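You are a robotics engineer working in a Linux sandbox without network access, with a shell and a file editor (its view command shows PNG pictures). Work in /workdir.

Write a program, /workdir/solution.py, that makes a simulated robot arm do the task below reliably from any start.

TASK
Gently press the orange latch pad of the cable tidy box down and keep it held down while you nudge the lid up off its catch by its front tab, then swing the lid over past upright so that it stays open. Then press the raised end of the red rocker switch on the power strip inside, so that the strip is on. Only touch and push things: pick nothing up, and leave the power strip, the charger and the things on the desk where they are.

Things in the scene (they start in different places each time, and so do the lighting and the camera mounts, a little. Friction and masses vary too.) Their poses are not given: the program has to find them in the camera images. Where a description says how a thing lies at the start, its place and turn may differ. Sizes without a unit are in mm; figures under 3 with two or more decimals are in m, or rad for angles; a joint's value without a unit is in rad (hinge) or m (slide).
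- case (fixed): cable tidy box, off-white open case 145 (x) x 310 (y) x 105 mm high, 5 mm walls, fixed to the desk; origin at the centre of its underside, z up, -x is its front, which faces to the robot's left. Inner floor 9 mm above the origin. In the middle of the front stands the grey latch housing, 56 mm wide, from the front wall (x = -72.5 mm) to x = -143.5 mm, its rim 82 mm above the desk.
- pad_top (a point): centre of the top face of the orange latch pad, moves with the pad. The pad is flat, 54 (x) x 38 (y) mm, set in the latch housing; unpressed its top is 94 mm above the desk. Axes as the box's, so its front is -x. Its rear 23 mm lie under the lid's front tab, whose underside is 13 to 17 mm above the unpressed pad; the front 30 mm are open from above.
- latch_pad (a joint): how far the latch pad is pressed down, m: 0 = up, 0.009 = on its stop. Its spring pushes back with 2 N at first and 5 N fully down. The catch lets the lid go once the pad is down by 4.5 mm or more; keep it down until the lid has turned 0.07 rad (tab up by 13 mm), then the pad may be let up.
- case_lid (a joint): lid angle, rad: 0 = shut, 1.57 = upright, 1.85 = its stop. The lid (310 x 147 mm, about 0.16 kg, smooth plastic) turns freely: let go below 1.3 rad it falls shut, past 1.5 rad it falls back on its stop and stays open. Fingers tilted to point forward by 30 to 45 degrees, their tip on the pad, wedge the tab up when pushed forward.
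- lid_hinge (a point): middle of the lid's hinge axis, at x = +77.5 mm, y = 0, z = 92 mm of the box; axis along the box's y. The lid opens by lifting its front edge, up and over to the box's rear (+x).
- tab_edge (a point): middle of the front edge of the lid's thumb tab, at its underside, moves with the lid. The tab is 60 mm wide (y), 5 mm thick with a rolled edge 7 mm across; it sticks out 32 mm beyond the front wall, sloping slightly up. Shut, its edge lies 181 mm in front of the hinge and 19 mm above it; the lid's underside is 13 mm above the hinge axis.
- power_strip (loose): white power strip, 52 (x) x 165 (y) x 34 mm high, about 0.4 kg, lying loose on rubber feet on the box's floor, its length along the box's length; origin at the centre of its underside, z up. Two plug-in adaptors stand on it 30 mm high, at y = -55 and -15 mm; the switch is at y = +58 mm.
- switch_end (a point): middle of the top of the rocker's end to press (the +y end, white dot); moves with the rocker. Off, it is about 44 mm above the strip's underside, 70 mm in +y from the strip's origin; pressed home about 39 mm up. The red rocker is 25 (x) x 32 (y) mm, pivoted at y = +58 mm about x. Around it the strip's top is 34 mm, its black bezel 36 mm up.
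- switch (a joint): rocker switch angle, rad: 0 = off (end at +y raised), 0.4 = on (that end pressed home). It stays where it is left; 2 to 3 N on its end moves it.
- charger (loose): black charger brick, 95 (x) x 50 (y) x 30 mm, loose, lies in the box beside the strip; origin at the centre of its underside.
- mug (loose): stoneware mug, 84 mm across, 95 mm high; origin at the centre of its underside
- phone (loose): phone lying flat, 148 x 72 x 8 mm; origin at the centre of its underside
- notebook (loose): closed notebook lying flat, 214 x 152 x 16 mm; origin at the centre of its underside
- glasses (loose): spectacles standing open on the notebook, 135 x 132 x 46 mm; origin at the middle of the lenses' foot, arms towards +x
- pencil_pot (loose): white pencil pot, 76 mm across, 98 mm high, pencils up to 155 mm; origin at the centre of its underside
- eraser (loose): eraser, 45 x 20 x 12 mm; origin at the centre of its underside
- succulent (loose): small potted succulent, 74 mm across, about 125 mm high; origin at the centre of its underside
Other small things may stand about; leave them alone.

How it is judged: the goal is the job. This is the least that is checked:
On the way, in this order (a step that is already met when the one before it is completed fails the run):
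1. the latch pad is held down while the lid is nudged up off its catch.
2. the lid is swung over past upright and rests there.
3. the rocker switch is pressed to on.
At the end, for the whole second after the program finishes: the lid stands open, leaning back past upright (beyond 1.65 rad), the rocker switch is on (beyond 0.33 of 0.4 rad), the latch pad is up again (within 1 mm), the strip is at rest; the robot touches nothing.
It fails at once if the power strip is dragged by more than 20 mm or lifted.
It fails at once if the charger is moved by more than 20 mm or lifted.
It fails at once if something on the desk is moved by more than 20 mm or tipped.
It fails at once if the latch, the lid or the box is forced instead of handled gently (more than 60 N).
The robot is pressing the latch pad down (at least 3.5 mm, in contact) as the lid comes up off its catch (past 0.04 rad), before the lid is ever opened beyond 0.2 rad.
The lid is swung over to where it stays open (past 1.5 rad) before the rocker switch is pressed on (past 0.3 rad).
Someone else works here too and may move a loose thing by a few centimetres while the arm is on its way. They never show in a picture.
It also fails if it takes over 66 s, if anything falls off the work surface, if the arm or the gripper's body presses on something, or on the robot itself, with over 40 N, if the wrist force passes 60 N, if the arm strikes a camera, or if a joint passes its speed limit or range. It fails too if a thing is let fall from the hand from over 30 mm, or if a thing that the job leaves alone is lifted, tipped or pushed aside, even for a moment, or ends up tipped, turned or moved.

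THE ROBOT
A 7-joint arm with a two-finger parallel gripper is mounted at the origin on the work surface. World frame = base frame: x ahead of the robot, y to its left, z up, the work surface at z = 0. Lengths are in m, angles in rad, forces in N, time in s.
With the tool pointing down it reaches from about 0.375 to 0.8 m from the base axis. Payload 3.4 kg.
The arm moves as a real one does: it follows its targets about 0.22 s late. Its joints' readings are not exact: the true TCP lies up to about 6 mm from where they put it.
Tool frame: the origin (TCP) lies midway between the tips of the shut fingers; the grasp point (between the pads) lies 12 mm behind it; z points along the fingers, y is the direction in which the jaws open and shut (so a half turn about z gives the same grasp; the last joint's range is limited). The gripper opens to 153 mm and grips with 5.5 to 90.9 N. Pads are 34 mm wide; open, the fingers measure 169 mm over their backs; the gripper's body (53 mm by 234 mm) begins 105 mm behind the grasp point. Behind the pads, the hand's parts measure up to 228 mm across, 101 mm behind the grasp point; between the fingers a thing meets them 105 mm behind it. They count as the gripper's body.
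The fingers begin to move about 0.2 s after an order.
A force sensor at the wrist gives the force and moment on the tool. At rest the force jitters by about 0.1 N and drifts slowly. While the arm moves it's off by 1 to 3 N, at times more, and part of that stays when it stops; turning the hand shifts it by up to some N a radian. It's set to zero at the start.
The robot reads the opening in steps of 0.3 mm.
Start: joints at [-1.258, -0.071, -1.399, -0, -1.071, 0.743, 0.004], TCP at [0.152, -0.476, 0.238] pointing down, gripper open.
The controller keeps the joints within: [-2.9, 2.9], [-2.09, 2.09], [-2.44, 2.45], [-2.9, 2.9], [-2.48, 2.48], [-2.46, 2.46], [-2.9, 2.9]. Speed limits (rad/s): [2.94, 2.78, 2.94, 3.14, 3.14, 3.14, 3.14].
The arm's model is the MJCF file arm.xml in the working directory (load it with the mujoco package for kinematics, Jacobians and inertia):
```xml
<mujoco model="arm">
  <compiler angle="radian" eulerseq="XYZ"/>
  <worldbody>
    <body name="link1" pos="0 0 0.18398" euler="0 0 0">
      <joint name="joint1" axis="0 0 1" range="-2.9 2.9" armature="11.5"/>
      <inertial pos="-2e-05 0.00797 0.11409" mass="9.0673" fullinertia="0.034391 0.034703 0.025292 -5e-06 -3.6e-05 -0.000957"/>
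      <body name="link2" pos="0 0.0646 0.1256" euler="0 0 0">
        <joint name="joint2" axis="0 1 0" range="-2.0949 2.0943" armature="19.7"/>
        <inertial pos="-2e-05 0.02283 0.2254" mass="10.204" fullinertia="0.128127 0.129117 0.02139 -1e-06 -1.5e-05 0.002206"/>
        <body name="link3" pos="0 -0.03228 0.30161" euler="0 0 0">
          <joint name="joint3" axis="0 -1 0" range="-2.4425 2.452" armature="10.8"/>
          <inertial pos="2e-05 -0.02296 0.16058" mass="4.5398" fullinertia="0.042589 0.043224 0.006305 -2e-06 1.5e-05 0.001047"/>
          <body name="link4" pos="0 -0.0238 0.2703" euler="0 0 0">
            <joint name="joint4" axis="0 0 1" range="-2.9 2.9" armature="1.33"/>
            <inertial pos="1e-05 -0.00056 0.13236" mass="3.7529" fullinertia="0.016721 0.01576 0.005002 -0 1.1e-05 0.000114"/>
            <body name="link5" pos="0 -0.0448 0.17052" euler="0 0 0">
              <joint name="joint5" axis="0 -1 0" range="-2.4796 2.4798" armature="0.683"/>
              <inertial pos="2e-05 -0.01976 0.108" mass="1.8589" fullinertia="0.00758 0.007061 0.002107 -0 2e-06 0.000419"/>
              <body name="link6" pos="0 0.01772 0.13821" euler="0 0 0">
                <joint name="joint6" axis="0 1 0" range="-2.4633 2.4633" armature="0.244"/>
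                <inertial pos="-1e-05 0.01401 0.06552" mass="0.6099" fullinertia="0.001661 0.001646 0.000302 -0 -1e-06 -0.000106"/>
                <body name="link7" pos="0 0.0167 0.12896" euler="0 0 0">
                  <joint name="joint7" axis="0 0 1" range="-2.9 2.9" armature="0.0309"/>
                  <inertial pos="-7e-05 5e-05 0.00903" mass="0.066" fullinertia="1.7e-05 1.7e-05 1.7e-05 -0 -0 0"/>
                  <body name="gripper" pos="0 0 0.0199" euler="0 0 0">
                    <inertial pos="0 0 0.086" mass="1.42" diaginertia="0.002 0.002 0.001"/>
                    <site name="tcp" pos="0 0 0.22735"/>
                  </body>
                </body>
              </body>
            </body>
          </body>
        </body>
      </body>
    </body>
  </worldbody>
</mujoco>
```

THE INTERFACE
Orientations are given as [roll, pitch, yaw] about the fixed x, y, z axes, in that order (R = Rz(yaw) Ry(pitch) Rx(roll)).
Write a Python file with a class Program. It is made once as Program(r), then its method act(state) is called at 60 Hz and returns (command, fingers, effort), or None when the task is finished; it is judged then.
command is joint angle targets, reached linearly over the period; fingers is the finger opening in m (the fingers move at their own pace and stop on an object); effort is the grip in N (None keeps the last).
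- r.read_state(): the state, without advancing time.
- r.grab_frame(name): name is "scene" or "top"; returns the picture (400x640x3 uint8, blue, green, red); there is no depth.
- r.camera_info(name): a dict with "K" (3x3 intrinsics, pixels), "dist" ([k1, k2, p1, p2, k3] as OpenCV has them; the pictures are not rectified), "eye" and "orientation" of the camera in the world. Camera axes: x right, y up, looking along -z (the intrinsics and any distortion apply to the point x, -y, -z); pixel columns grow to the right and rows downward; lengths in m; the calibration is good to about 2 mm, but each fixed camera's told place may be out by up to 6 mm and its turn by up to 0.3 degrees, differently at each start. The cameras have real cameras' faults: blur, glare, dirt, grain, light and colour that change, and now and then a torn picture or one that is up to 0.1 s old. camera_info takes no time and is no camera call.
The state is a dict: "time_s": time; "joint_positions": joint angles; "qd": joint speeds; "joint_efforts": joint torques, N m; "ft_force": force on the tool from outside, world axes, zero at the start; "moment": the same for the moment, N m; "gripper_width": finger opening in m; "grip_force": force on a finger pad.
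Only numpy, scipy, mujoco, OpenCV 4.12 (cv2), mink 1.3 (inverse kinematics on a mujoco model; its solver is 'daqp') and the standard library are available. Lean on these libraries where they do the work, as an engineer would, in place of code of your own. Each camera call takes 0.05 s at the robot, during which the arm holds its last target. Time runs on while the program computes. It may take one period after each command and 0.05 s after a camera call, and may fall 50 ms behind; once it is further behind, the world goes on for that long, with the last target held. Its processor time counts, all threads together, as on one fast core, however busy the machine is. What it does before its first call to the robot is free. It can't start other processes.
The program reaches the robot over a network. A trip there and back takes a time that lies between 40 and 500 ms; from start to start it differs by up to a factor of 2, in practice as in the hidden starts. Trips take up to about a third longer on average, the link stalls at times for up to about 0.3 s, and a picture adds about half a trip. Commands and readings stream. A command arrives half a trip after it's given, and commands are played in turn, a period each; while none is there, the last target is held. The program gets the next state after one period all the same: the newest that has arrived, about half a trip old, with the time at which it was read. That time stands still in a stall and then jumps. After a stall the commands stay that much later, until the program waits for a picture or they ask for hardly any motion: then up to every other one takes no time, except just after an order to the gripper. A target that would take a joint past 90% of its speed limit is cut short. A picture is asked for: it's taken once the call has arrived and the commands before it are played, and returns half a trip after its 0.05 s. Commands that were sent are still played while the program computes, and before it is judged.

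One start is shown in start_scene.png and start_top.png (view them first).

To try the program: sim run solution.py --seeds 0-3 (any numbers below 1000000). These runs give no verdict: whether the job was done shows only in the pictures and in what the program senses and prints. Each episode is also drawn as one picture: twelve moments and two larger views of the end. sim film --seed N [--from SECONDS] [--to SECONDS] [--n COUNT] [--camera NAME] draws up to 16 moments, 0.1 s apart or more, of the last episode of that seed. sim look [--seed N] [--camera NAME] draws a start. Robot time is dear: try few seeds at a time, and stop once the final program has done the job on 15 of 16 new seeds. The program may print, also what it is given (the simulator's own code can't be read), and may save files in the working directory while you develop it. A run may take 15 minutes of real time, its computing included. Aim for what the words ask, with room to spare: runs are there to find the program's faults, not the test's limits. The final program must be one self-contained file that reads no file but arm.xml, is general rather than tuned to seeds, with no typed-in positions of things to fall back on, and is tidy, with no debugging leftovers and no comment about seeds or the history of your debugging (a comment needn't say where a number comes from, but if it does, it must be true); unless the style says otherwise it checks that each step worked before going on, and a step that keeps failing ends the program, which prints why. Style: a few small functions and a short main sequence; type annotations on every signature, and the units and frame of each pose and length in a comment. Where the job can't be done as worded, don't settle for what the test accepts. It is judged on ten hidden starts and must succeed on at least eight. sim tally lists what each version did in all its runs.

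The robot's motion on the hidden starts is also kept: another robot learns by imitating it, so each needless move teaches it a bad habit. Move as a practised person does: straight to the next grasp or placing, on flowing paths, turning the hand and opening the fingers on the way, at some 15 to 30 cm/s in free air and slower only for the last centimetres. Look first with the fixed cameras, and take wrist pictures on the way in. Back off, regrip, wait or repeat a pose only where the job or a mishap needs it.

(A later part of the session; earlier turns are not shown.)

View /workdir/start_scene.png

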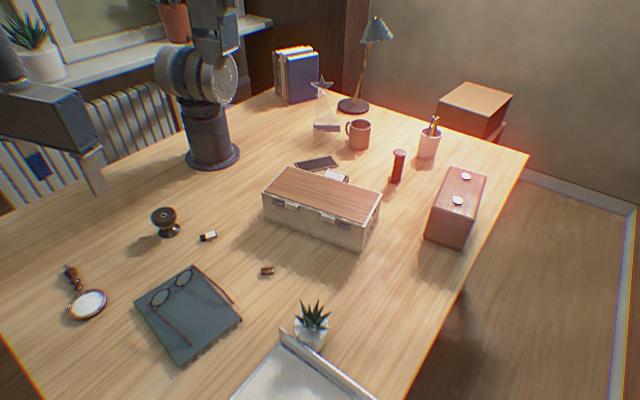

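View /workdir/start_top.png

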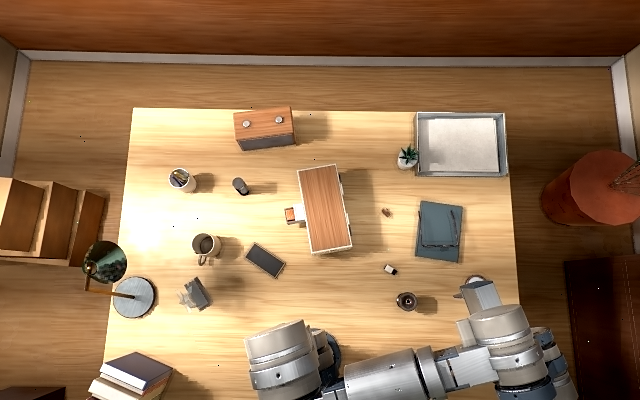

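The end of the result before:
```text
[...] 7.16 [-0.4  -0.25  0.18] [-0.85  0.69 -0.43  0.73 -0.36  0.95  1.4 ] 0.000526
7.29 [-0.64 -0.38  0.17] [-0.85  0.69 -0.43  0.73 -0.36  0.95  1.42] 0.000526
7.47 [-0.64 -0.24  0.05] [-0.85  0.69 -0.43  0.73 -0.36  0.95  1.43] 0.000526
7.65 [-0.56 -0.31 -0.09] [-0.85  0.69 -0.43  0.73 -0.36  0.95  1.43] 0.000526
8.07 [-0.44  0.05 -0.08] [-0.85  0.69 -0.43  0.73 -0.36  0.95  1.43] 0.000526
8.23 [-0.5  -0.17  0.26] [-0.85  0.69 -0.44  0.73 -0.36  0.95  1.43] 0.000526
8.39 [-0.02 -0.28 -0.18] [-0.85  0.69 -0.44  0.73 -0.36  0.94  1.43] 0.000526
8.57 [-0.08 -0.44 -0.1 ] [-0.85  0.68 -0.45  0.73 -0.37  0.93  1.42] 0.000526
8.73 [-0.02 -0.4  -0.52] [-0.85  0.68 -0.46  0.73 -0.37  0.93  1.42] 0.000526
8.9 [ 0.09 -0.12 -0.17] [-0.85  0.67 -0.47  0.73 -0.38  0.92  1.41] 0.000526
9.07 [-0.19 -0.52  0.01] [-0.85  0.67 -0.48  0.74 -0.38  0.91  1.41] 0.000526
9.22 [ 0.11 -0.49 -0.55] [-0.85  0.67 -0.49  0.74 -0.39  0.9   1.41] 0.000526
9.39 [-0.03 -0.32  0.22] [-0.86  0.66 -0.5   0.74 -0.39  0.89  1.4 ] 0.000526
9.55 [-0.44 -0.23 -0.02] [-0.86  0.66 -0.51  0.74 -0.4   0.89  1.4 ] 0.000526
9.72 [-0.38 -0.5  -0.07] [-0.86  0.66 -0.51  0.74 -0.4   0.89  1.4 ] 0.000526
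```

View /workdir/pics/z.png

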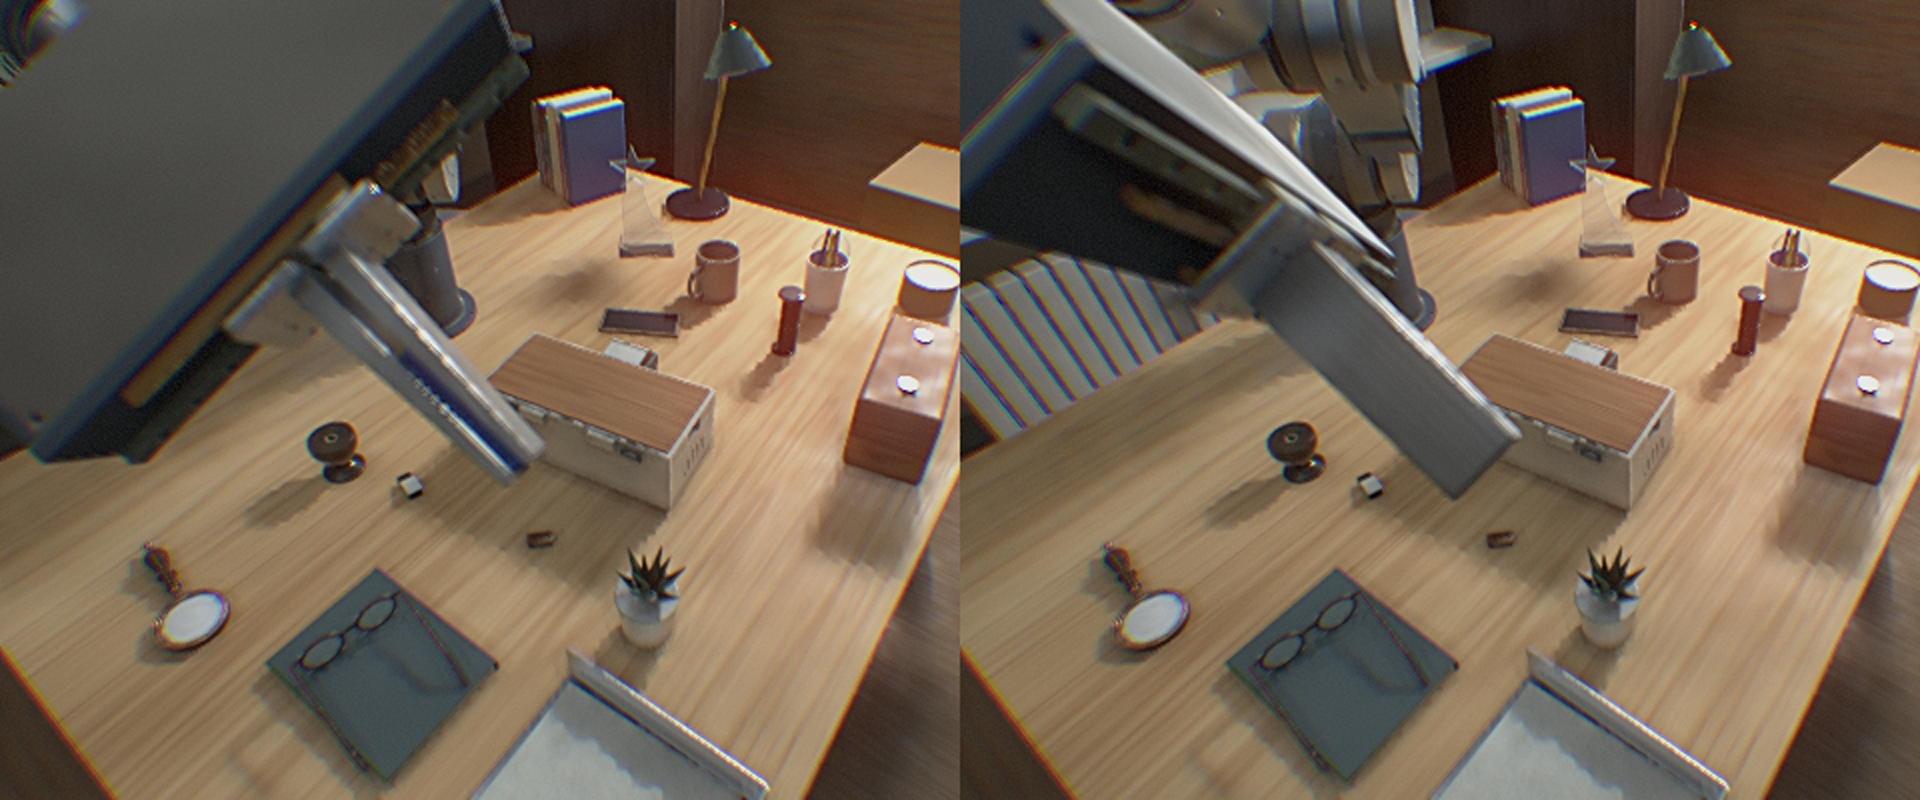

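```bash
cd /workdir; cat > dev/rect.py <<'E'
import numpy as np, cv2, pickle, sys
from scipy.spatial.transform import Rotation as Ro
def project(ci,P):
    R=Ro.from_euler('xyz',ci['orientation']).as_matrix()
    c=(P-ci['eye'])@R
    x,y=c[...,0]/-c[...,2],c[...,1]/c[...,2]
    k=1+ci['dist'][0]*(x*x+y*y)
    return np.stack([ci['K'][0,0]*x*k+ci['K'][0,2],ci['K'][1,1]*y*k+ci['K'][1,2]],-1)
if __name__=='__main__':
  rows=[]
  for k in range(4):
    d=pickle.load(open(f'data/g{k}.pkl','rb')); row=[]
    for n in('top','scene'):
        X,Y=np.meshgrid(np.arange(.3,.78,.001),np.arange(.24,-.24,-.001))
        uv=project(d['info'][n],np.dstack([X,Y,0*X+.111])).astype('f')
        row.append(cv2.remap(d[n][0],uv,None,cv2.INTER_CUBIC))
    rows.append(np.vstack(row))
  cv2.imwrite('pics/z.png',np.hstack(rows))
E
python dev/rect.py; python - <<'E'
import sys; sys.path.insert(0,'dev')
from rect import *
import mujoco
ci,ims,log=pickle.load(open('data/show.pkl','rb'))
m=mujoco.MjModel.from_xml_path('arm.xml'); d=mujoco.MjData(m); out=[]
for im,q in ims:
    d.qpos=q; mujoco.mj_kinematics(m,d); p=d.site_xpos[0]; R=d.site_xmat[0].reshape(3,3)
    im=cv2.resize(im,None,fx=4,fy=4,interpolation=cv2.INTER_CUBIC)
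    for sx in(-1,1):
        for sy in(-1,1):
            a=(project(ci,p+np.array([[sx*.017,sy*.008,0],[sx*.017,sy*.008,-.1]])@R.T)+.5)*4
            cv2.line(im,tuple(a[0].astype(int)),tuple(a[1].astype(int)),(0,255,0),1)
    out.append(im[300:1100,400:1200])
cv2.imwrite('pics/y.png',np.hstack(out))
E
```

View /workdir/pics/z.png

View /workdir/pics/y.png

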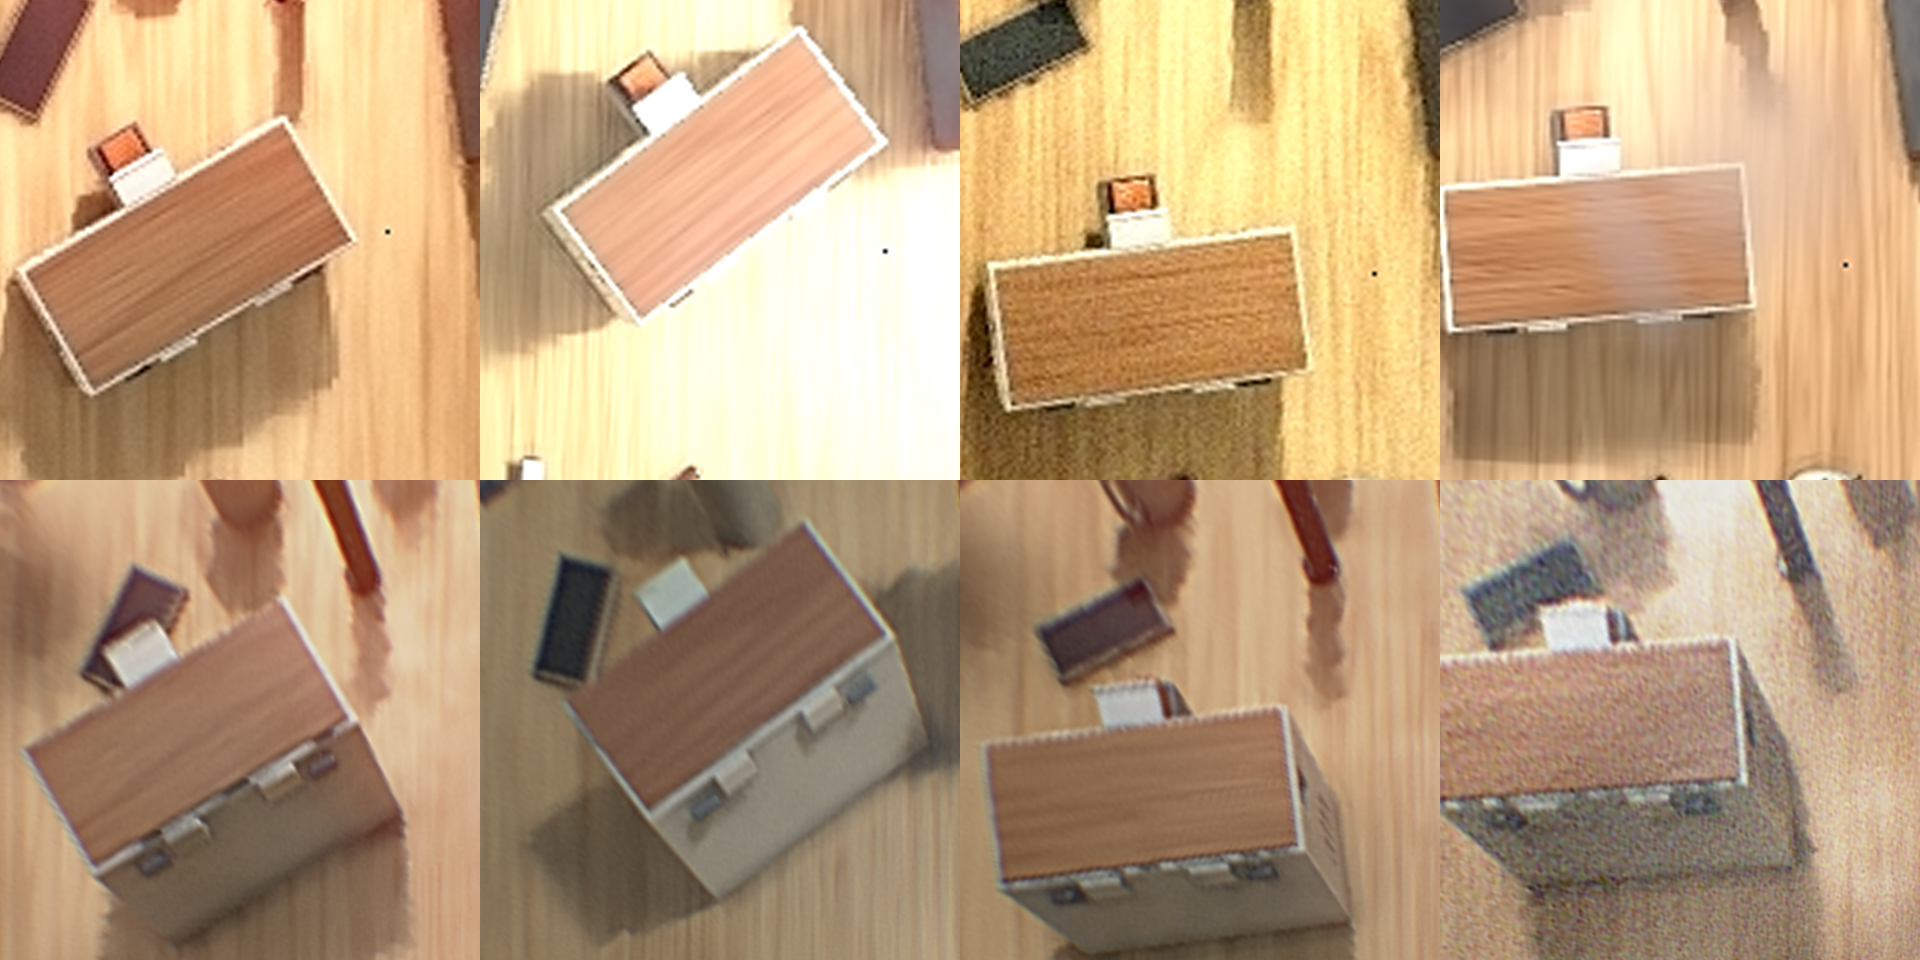

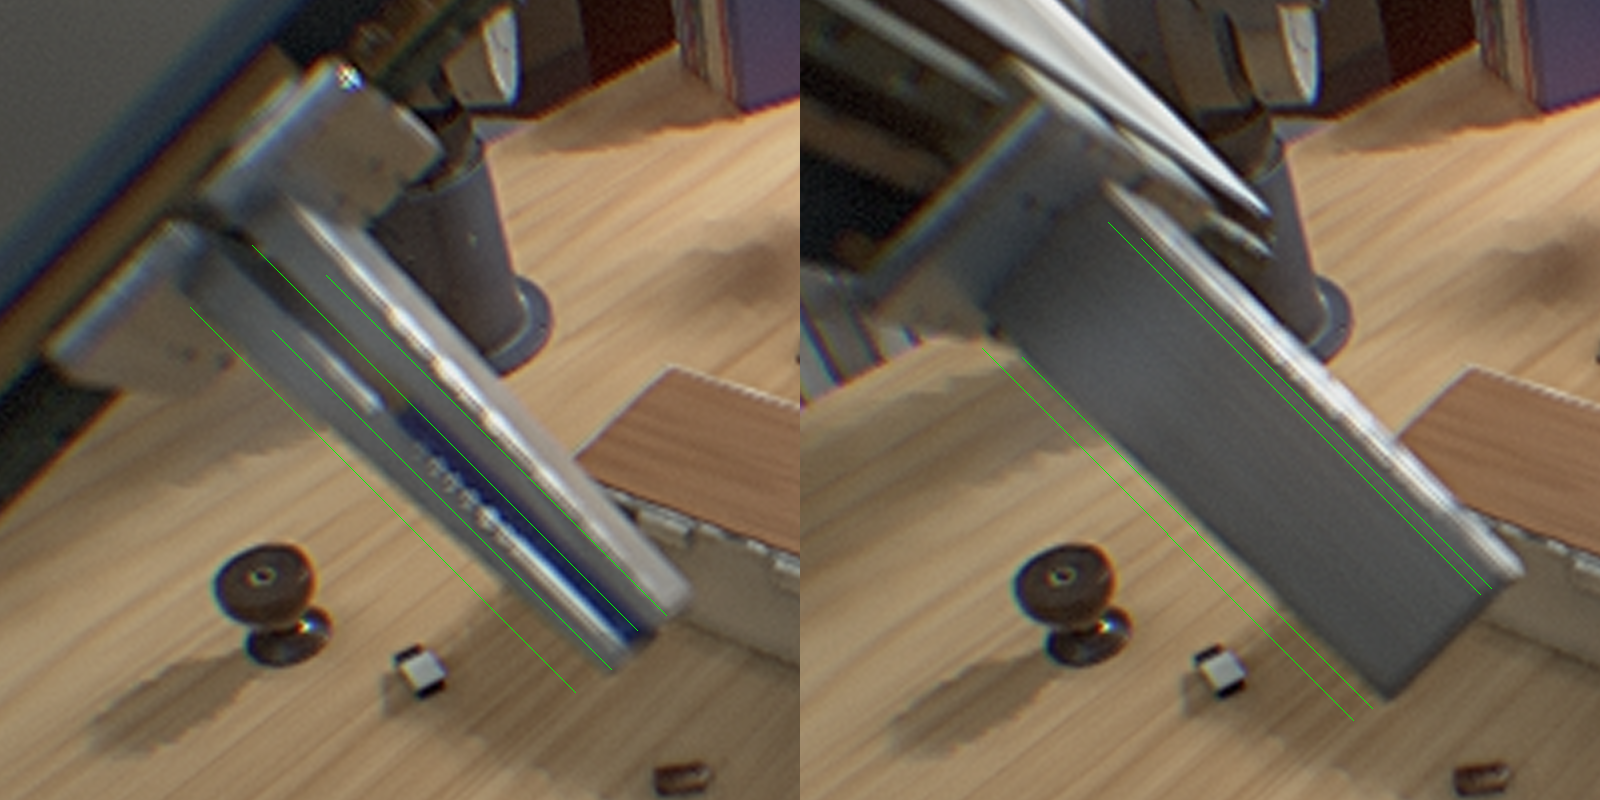

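```bash
cd /workdir; cat > dev/vis.py <<'E'
import numpy as np, cv2, pickle, time
from scipy.spatial.transform import Rotation
from scipy.optimize import minimize
LID_TOP=0.111; PANEL=(0.0685,0.150)
class View:
    def __init__(s,info,image):
        s.info=info; s.rot=Rotation.from_euler('xyz',info['orientation']).as_matrix(); s.image=image.astype(np.float32)
        s.white=np.log(s.image[...,0]+20)-0.4*np.log(s.image[...,2]+20)
    def sample(s,layer,P):
        c=(P-s.info['eye'])@s.rot
        xy=c[...,:2]/c[...,2:]*[-1,1]
        xy=xy*(1+s.info['dist'][0]*(xy**2).sum(-1,keepdims=True))
        K=s.info['K']; uv=(xy*np.diag(K)[:2]+K[:2,2]).astype(np.float32)
        return cv2.remap(layer,uv,None,cv2.INTER_CUBIC,borderMode=cv2.BORDER_REPLICATE)
def to_world(pose,P):
    c,s=np.cos(pose[2]),np.sin(pose[2])
    return P@np.array([[c,s,0],[-s,c,0],[0,0,1]])+[pose[0],pose[1],0]
def grid(xs,ys,z):
    x,y=np.meshgrid(xs,ys,indexing='ij'); return np.dstack([x,y,np.full_like(x,z)])
def coarse(v):
    step=.004
    t=grid(np.arange(-28,29)*step,np.arange(-41,42)*step,0)
    d=np.maximum(abs(t[...,0])-PANEL[0],abs(t[...,1])-PANEL[1])
    tm=(d/step*np.exp(-(d/step)**2/2)).astype(np.float32); tm-=(tm.sum()/abs(tm).sum())*abs(tm)
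    g=grid(np.arange(-90,91)*step,np.arange(-90,91)*step,LID_TOP); best=(-1e9,)
    for yaw in np.radians(np.arange(-140,-20,2.5)):
        im=v.sample(v.white,to_world((.55,0,yaw),g))
        im=im-cv2.GaussianBlur(im,(0,0),2); im=im/np.sqrt(cv2.GaussianBlur(im*im,(0,0),3)+1e-4)
        sc=cv2.matchTemplate(im,tm,cv2.TM_CCORR); i,j=np.unravel_index(sc.argmax(),sc.shape)
        if sc[i,j]>best[0]: best=(sc[i,j],np.r_[to_world((.55,0,yaw),g[i+28,j+41])[:2],yaw])
    return best[0]/abs(tm).sum(),best[1]
def refine(v,pose):
    a,b=PANEL; P=[];N=[]
    for s in(-1,1):
        P+=[(s*a,y,LID_TOP) for y in np.linspace(-b+.01,b-.01,70)]; N+=[(s,0,0)]*70
        P+=[(x,s*b,LID_TOP) for x in np.linspace(-a+.01,a-.01,35)]; N+=[(0,s,0)]*35
    P=np.array(P);N=np.array(N); pair=np.stack([P+.0025*N,P-.0025*N])
    def cost(p):
        o,i=v.sample(v.white,to_world(p,pair)); return -np.mean(o-i)
    r=minimize(cost,pose,method='Nelder-Mead',options=dict(initial_simplex=pose+np.vstack([np.zeros(3),np.diag([.003,.003,.02])]),xatol=1e-4,fatol=1e-4))
    return r.x,-r.fun
if __name__=='__main__':
    np.set_printoptions(precision=4,suppress=True)
    acc={'top':[],'scene':[]}
    for k in range(4):
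        d=pickle.load(open(f'data/g{k}.pkl','rb'))
        for n in acc:
          for im in d[n]:
            t=time.process_time(); v=View(d['info'][n],im); s,p=coarse(v); p2,c=refine(v,p); print(k,n,round(s,2),p,p2,round(c,3),round(time.process_time()-t,2))
            acc[n].append(v.sample(v.image,to_world(p2,grid(np.arange(-.16,.1,.0004),np.arange(-.18,.18,.0004),LID_TOP))))
    im=np.hstack([np.mean(acc[n],0) for n in acc]).clip(0,255).astype('u1')
    for x in(-.134,-.1035,-.0725,-.0685,.0685,.0725):
        r=int((x+.16)/.0004); im[r,::6]=(255,0,0)
    cv2.imwrite('pics/z.png',im)
    d=pickle.load(open(f'data/g2.pkl','rb')); tiles=[]
    for s in range(1,25):
        for n in acc:
            v=View(d['info'][n],cv2.imread(f'data/{n}_{s}.png')); sc,p=coarse(v); p2,c=refine(v,p); print(s,n,round(sc,2),p2,round(c,3))
            tiles.append(v.sample(v.image,to_world(p2,grid(np.arange(-.16,.1,.0015),np.arange(-.18,.18,.0015),LID_TOP))).clip(0,255).astype('u1'))
    cv2.imwrite('pics/y.png',np.vstack([np.hstack(tiles[i:i+8]) for i in range(0,48,8)]))
E
python dev/vis.py
```

View /workdir/pics/z.png

View /workdir/pics/y.png

```text
0 top 0.72 [ 0.49   -0.0161 -1.0472] [ 0.4877 -0.0158 -1.0449] 0.553 0.19
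0 top 0.72 [ 0.49   -0.0161 -1.0472] [ 0.4877 -0.0158 -1.0449] 0.555 0.15
0 scene 0.56 [ 0.4846 -0.0147 -1.0472] [ 0.4833 -0.0165 -1.0444] 0.189 0.17
0 scene 0.56 [ 0.4846 -0.0147 -1.0472] [ 0.4832 -0.0164 -1.0456] 0.19 0.16
1 top 0.6 [ 0.5413  0.0639 -0.9163] [ 0.5396  0.0646 -0.9294] 0.354 0.15
1 top 0.6 [ 0.5413  0.0639 -0.9163] [ 0.5395  0.0646 -0.9294] 0.353 0.15
1 scene 0.67 [ 0.5454  0.052  -0.9163] [ 0.5458  0.0527 -0.9239] 0.191 0.16
1 scene 0.67 [ 0.5454  0.052  -0.9163] [ 0.5457  0.0526 -0.9217] 0.191 0.16
2 top 0.64 [ 0.4915 -0.0763 -1.4399] [ 0.4906 -0.0785 -1.4452] 0.571 0.16
2 top 0.65 [ 0.4915 -0.0763 -1.4399] [ 0.4905 -0.0785 -1.4443] 0.575 0.16
2 scene 0.79 [ 0.4796 -0.0779 -1.4399] [ 0.4809 -0.0761 -1.4459] 0.298 0.15
2 scene 0.79 [ 0.4796 -0.0779 -1.4399] [ 0.481 -0.076 -1.445] 0.298 0.15
3 top 0.72 [ 0.4584 -0.008  -1.4835] [ 0.4565 -0.0071 -1.4922] 0.423 0.15
3 top 0.72 [ 0.4584 -0.008  -1.4835] [ 0.4565 -0.0071 -1.4922] 0.423 0.17
3 scene 0.78 [ 0.4457 -0.0011 -1.4835] [ 0.4445 -0.0021 -1.4979] 0.268 0.16
3 scene 0.8 [ 0.4457 -0.0011 -1.4835] [ 0.4443 -0.0021 -1.4968] 0.258 0.18
1 top 0.7 [ 0.5519  0.0502 -0.977 ] 0.366
1 scene 0.43 [ 0.5615  0.0351 -0.9321] 0.186
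2 top 0.65 [ 0.4906 -0.0785 -1.4453] 0.569
2 scene 0.79 [ 0.4809 -0.0761 -1.446 ] 0.296
3 top 0.78 [ 0.5109 -0.036  -1.1549] 0.577
3 scene 0.5 [ 0.4921 -0.0057 -1.0608] 0.165
4 top 0.66 [ 0.521   0.037  -1.6178] 0.454
4 scene 0.39 [ 0.6039 -0.2064 -1.46  ] 0.052
5 top 0.79 [ 0.5804 -0.0276 -1.4031] 0.378
5 scene 0.29 [ 0.6102 -0.1812 -1.3336] 0.119
6 top 0.77 [ 0.6275  0.0097 -1.3684] 0.496
6 scene 0.34 [ 0.6411 -0.0066 -1.2714] 0.138
7 top 0.92 [ 0.5588 -0.0781 -1.2326] 0.701
7 scene 0.66 [ 0.5608 -0.0446 -1.0219] 0.172
8 top 0.89 [ 0.5193 -0.0493 -1.1406] 0.539
8 scene 0.3 [ 0.5962 -0.1698 -1.2011] 0.095
9 top 0.63 [ 0.525  -0.1635 -1.0791] 0.31
9 scene 0.36 [ 0.5272 -0.1946 -1.0317] 0.16
10 top 0.77 [ 0.5841 -0.1124 -1.5275] 0.498
10 scene 0.85 [ 0.5541 -0.1222 -1.3947] 0.315
11 top 0.61 [ 0.5701 -0.2    -1.2129] 0.179
11 scene 0.73 [ 0.607  -0.1891 -1.1108] 0.282
12 top 0.74 [ 0.5761  0.0388 -1.1573] 0.631
12 scene 0.53 [ 0.581   0.0241 -1.1038] 0.221
13 top 0.65 [ 0.6046  0.0721 -1.418 ] 0.417
13 scene 0.5 [ 0.5996  0.0566 -1.363 ] 0.262
14 top 0.78 [ 0.4917 -0.0316 -1.4586] 0.518
14 scene 0.35 [ 0.4601 -0.05   -1.3679] 0.221
15 top 0.76 [ 0.522  -0.0252 -1.3915] 0.528
15 scene 0.48 [ 0.5254 -0.1773 -1.304 ] 0.107
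16 top 0.63 [ 0.4317  0.0364 -1.4574] 0.517
16 scene 0.5 [ 0.4274  0.0088 -1.2607] 0.172
17 top 0.9 [ 0.4874 -0.1597 -1.386 ] 0.548
17 scene 0.38 [ 0.5584 -0.2212 -1.2665] 0.053
18 top 0.6 [ 0.6561 -0.0871 -1.1933] 0.19
18 scene 0.64 [ 0.647  -0.0615 -1.1014] 0.222
19 top 0.71 [ 0.5867 -0.0227 -1.5484] 0.511
19 scene 0.46 [ 0.6088 -0.0486 -1.4881] 0.23
20 top 0.76 [ 0.5742  0.0215 -1.2555] 0.494
20 scene 0.36 [ 0.6044 -0.1467 -1.1356] 0.129
21 top 0.75 [ 0.5289 -0.1277 -1.3263] 0.462
21 scene 0.43 [ 0.5513 -0.1491 -1.2077] 0.106
22 top 0.95 [ 0.6128 -0.0754 -1.041 ] 0.472
22 scene 0.56 [ 0.617  -0.0679 -0.9323] 0.171
23 top 0.63 [ 0.4836 -0.057  -1.5395] 0.623
23 scene 0.36 [ 0.4744  0.1491 -1.26  ] 0.092
24 top 0.79 [ 0.4649  0.0081 -1.3062] 0.643
24 scene 0.39 [ 0.5275 -0.1291 -1.2259] 0.097
```

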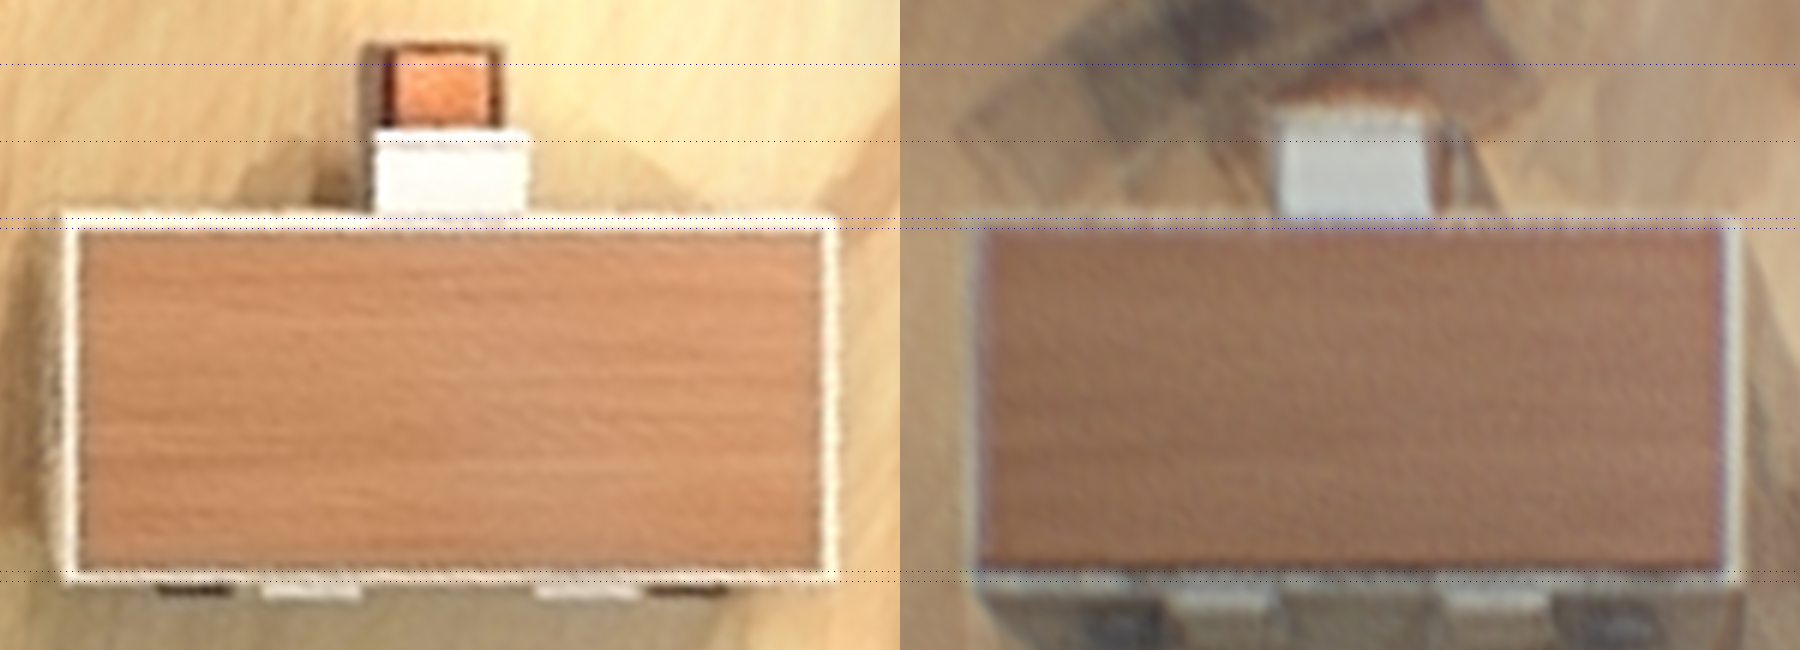

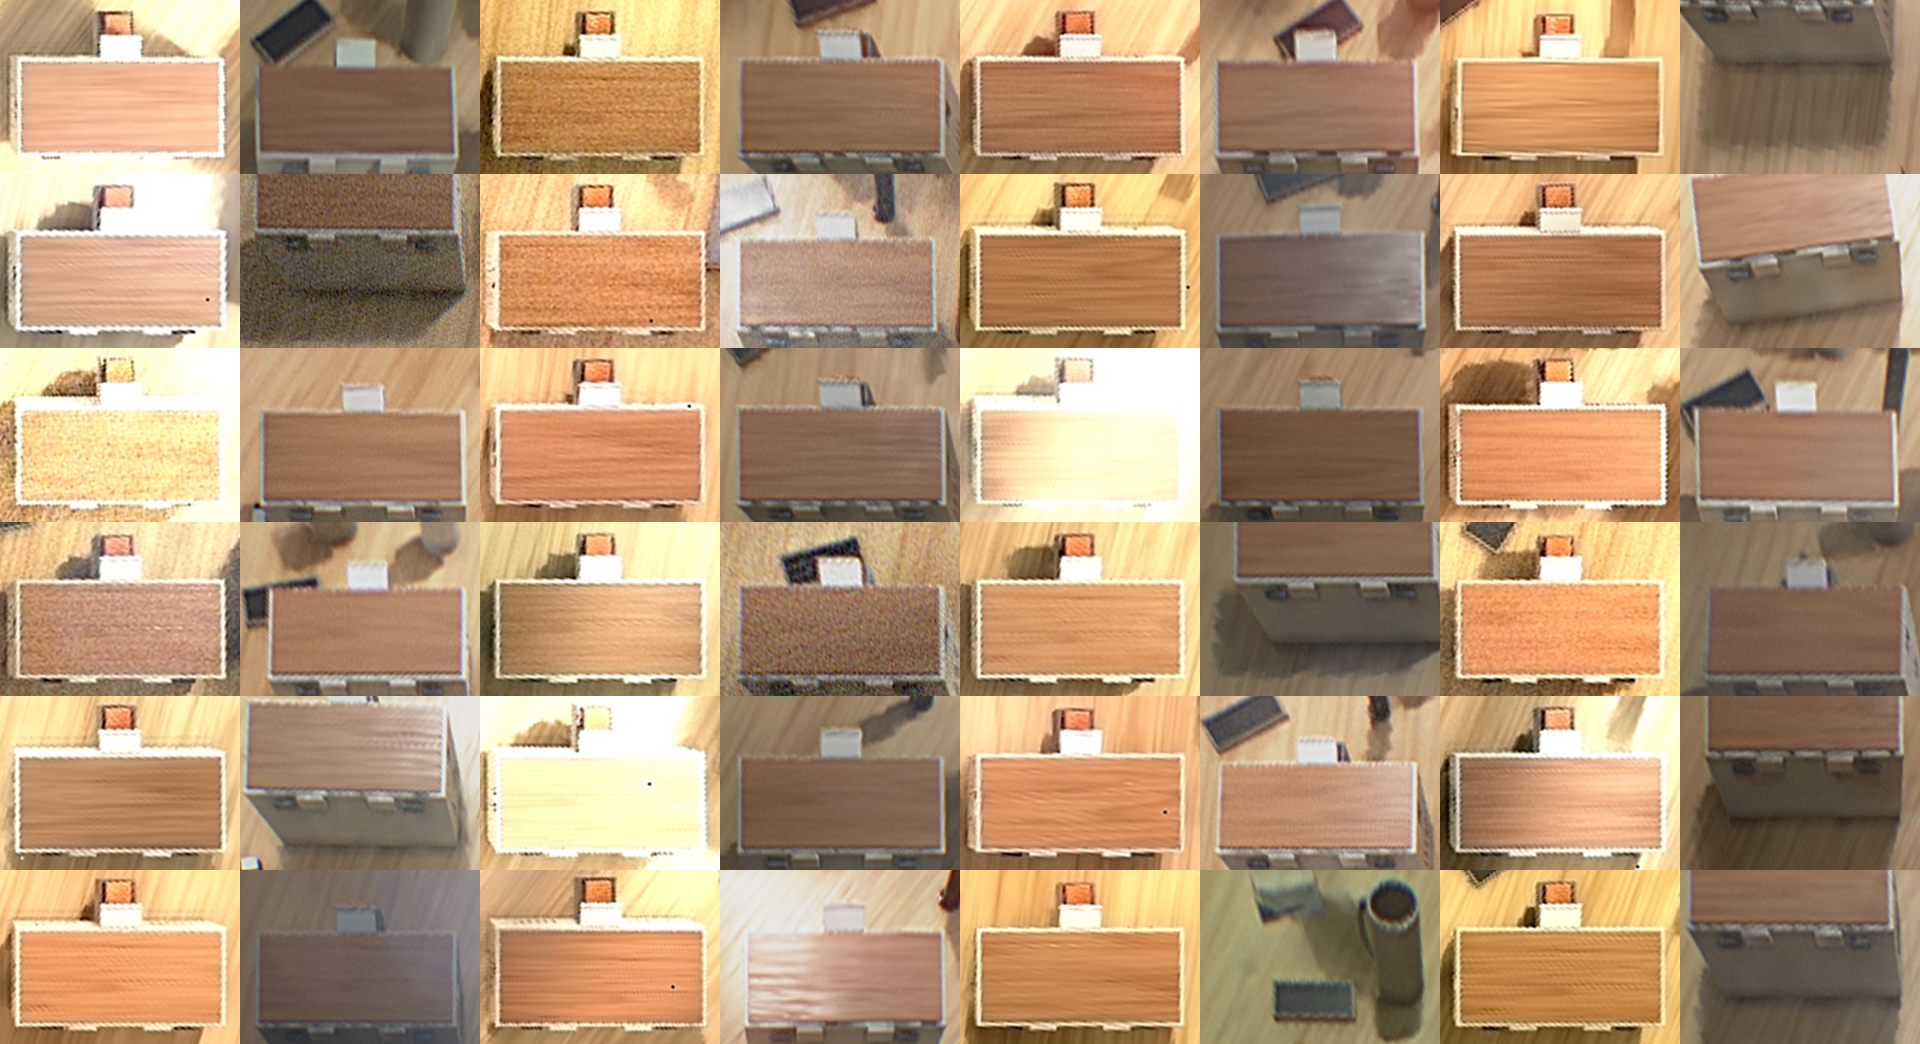

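```bash
cd /workdir; python - <<'E'
import sys; sys.path.insert(0,'dev')
from rect import *
import mujoco
np.set_printoptions(precision=2,suppress=True,linewidth=150)
ci,ims,log=pickle.load(open('data/show.pkl','rb'))
m=mujoco.MjModel.from_xml_path('arm.xml'); d=mujoco.MjData(m)
def fk(q): d.qpos=q; mujoco.mj_kinematics(m,d); return d.site_xpos[0].copy()*1000
for st,q in log[260::8]:
    if q is not None: print(round(st['time_s'],2),fk(q)-fk(st['joint_positions']),st['ft_force'])
d=pickle.load(open('data/g2.pkl','rb'))
im=cv2.resize(d['scene'][0][90:210,320:460],None,fx=7,fy=7,interpolation=cv2.INTER_CUBIC)
im2=cv2.resize(d['top'][0][150:270,150:290],None,fx=7,fy=7,interpolation=cv2.INTER_CUBIC)
cv2.imwrite('pics/z.png',np.hstack([im,im2]))
E
```

View /workdir/pics/z.png

```text
4.28 [32.01 -6.27  8.98] [0.74 0.37 0.34]
4.39 [19.77 -3.81  5.94] [-0.36 -0.34  0.05]
4.55 [ 7.65 -1.39  2.64] [ 0.25 -0.    0.06]
4.67 [ 3.04 -0.43  0.91] [ 0.   -0.25  0.47]
4.73 [ 1.96 -0.25  0.39] [0.34 0.01 0.54]
4.95 [ 0.58 -0.07 -0.58] [-0.22  0.21  0.07]
5.05 [ 0.38 -0.01 -0.53] [-0.31  0.08  0.24]
5.41 [ 0.12  0.16 -0.05] [-0.09  0.24  0.34]
5.56 [ 0.08  0.14 -0.03] [-0.22  0.14  0.39]
5.69 [ 0.07  0.17 -0.05] [-0.11  0.22  0.28]
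5.83 [ 0.02  0.34 -0.26] [-0.14 -0.07  0.41]
5.92 [-0.08  0.79 -0.49] [-0.87 -0.36  0.55]
6.07 [-0.2   1.1  -0.01] [-0.62  0.04  0.5 ]
6.21 [-0.24  1.07  0.13] [-0.33  0.01  0.01]
6.36 [-0.26  1.01  0.03] [-0.72  0.36 -0.19]
6.48 [-0.28  0.96  0.01] [0.02 0.27 0.48]
6.62 [-0.29  0.93  0.03] [-0.37 -0.8   0.18]
6.76 [-0.33  0.86 -0.03] [ 0.47 -0.23 -0.11]
6.89 [-0.34  0.84  0.01] [ 0.16 -0.3   0.61]
7.01 [-0.35  0.83 -0.01] [ 0.01 -0.31  0.18]
7.16 [-0.34  0.83 -0.04] [-0.4  -0.25  0.18]
7.28 [-0.26  0.53  0.02] [-0.38 -0.53  0.61]
7.42 [-0.15  0.18 -0.13] [-0.5  -0.16 -0.08]
7.55 [-0.07  0.08 -0.12] [-0.38 -0.14  0.08]
7.93 [-0.01  0.03 -0.82] [-0.51 -0.37  0.06]
8.07 [-0.02  0.01 -2.87] [-0.44  0.05 -0.08]
8.19 [ 0.07 -0.04 -4.63] [-0.1  -0.03 -0.28]
8.32 [-0.05 -0.09 -5.35] [-0.23 -0.2  -0.05]
8.46 [-0.33 -0.63 -5.21] [ 0.31 -0.18 -0.22]
8.58 [-0.3  -0.55 -5.58] [-0.21 -0.31 -0.4 ]
8.73 [-0.11 -0.21 -5.55] [-0.02 -0.4  -0.52]
8.87 [-0.01 -0.04 -5.53] [-0.05 -0.18  0.43]
8.99 [ 0.02  0.01 -5.68] [-0.47 -0.14  0.28]
9.13 [ 0.   0.  -5.6] [-0.3  -0.46 -0.2 ]
9.26 [-0.   -0.   -4.45] [-0.07 -0.11 -0.2 ]
9.39 [-0.01  0.02 -2.39] [-0.03 -0.32  0.22]
9.53 [ 0.06 -0.05 -0.57] [-0.54 -0.65 -0.1 ]
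9.62 [ 0.04 -0.04 -0.12] [-0.41 -0.32 -0.04]
9.77 [-0.03  0.03 -0.29] [-0.1  -0.16  0.19]
```

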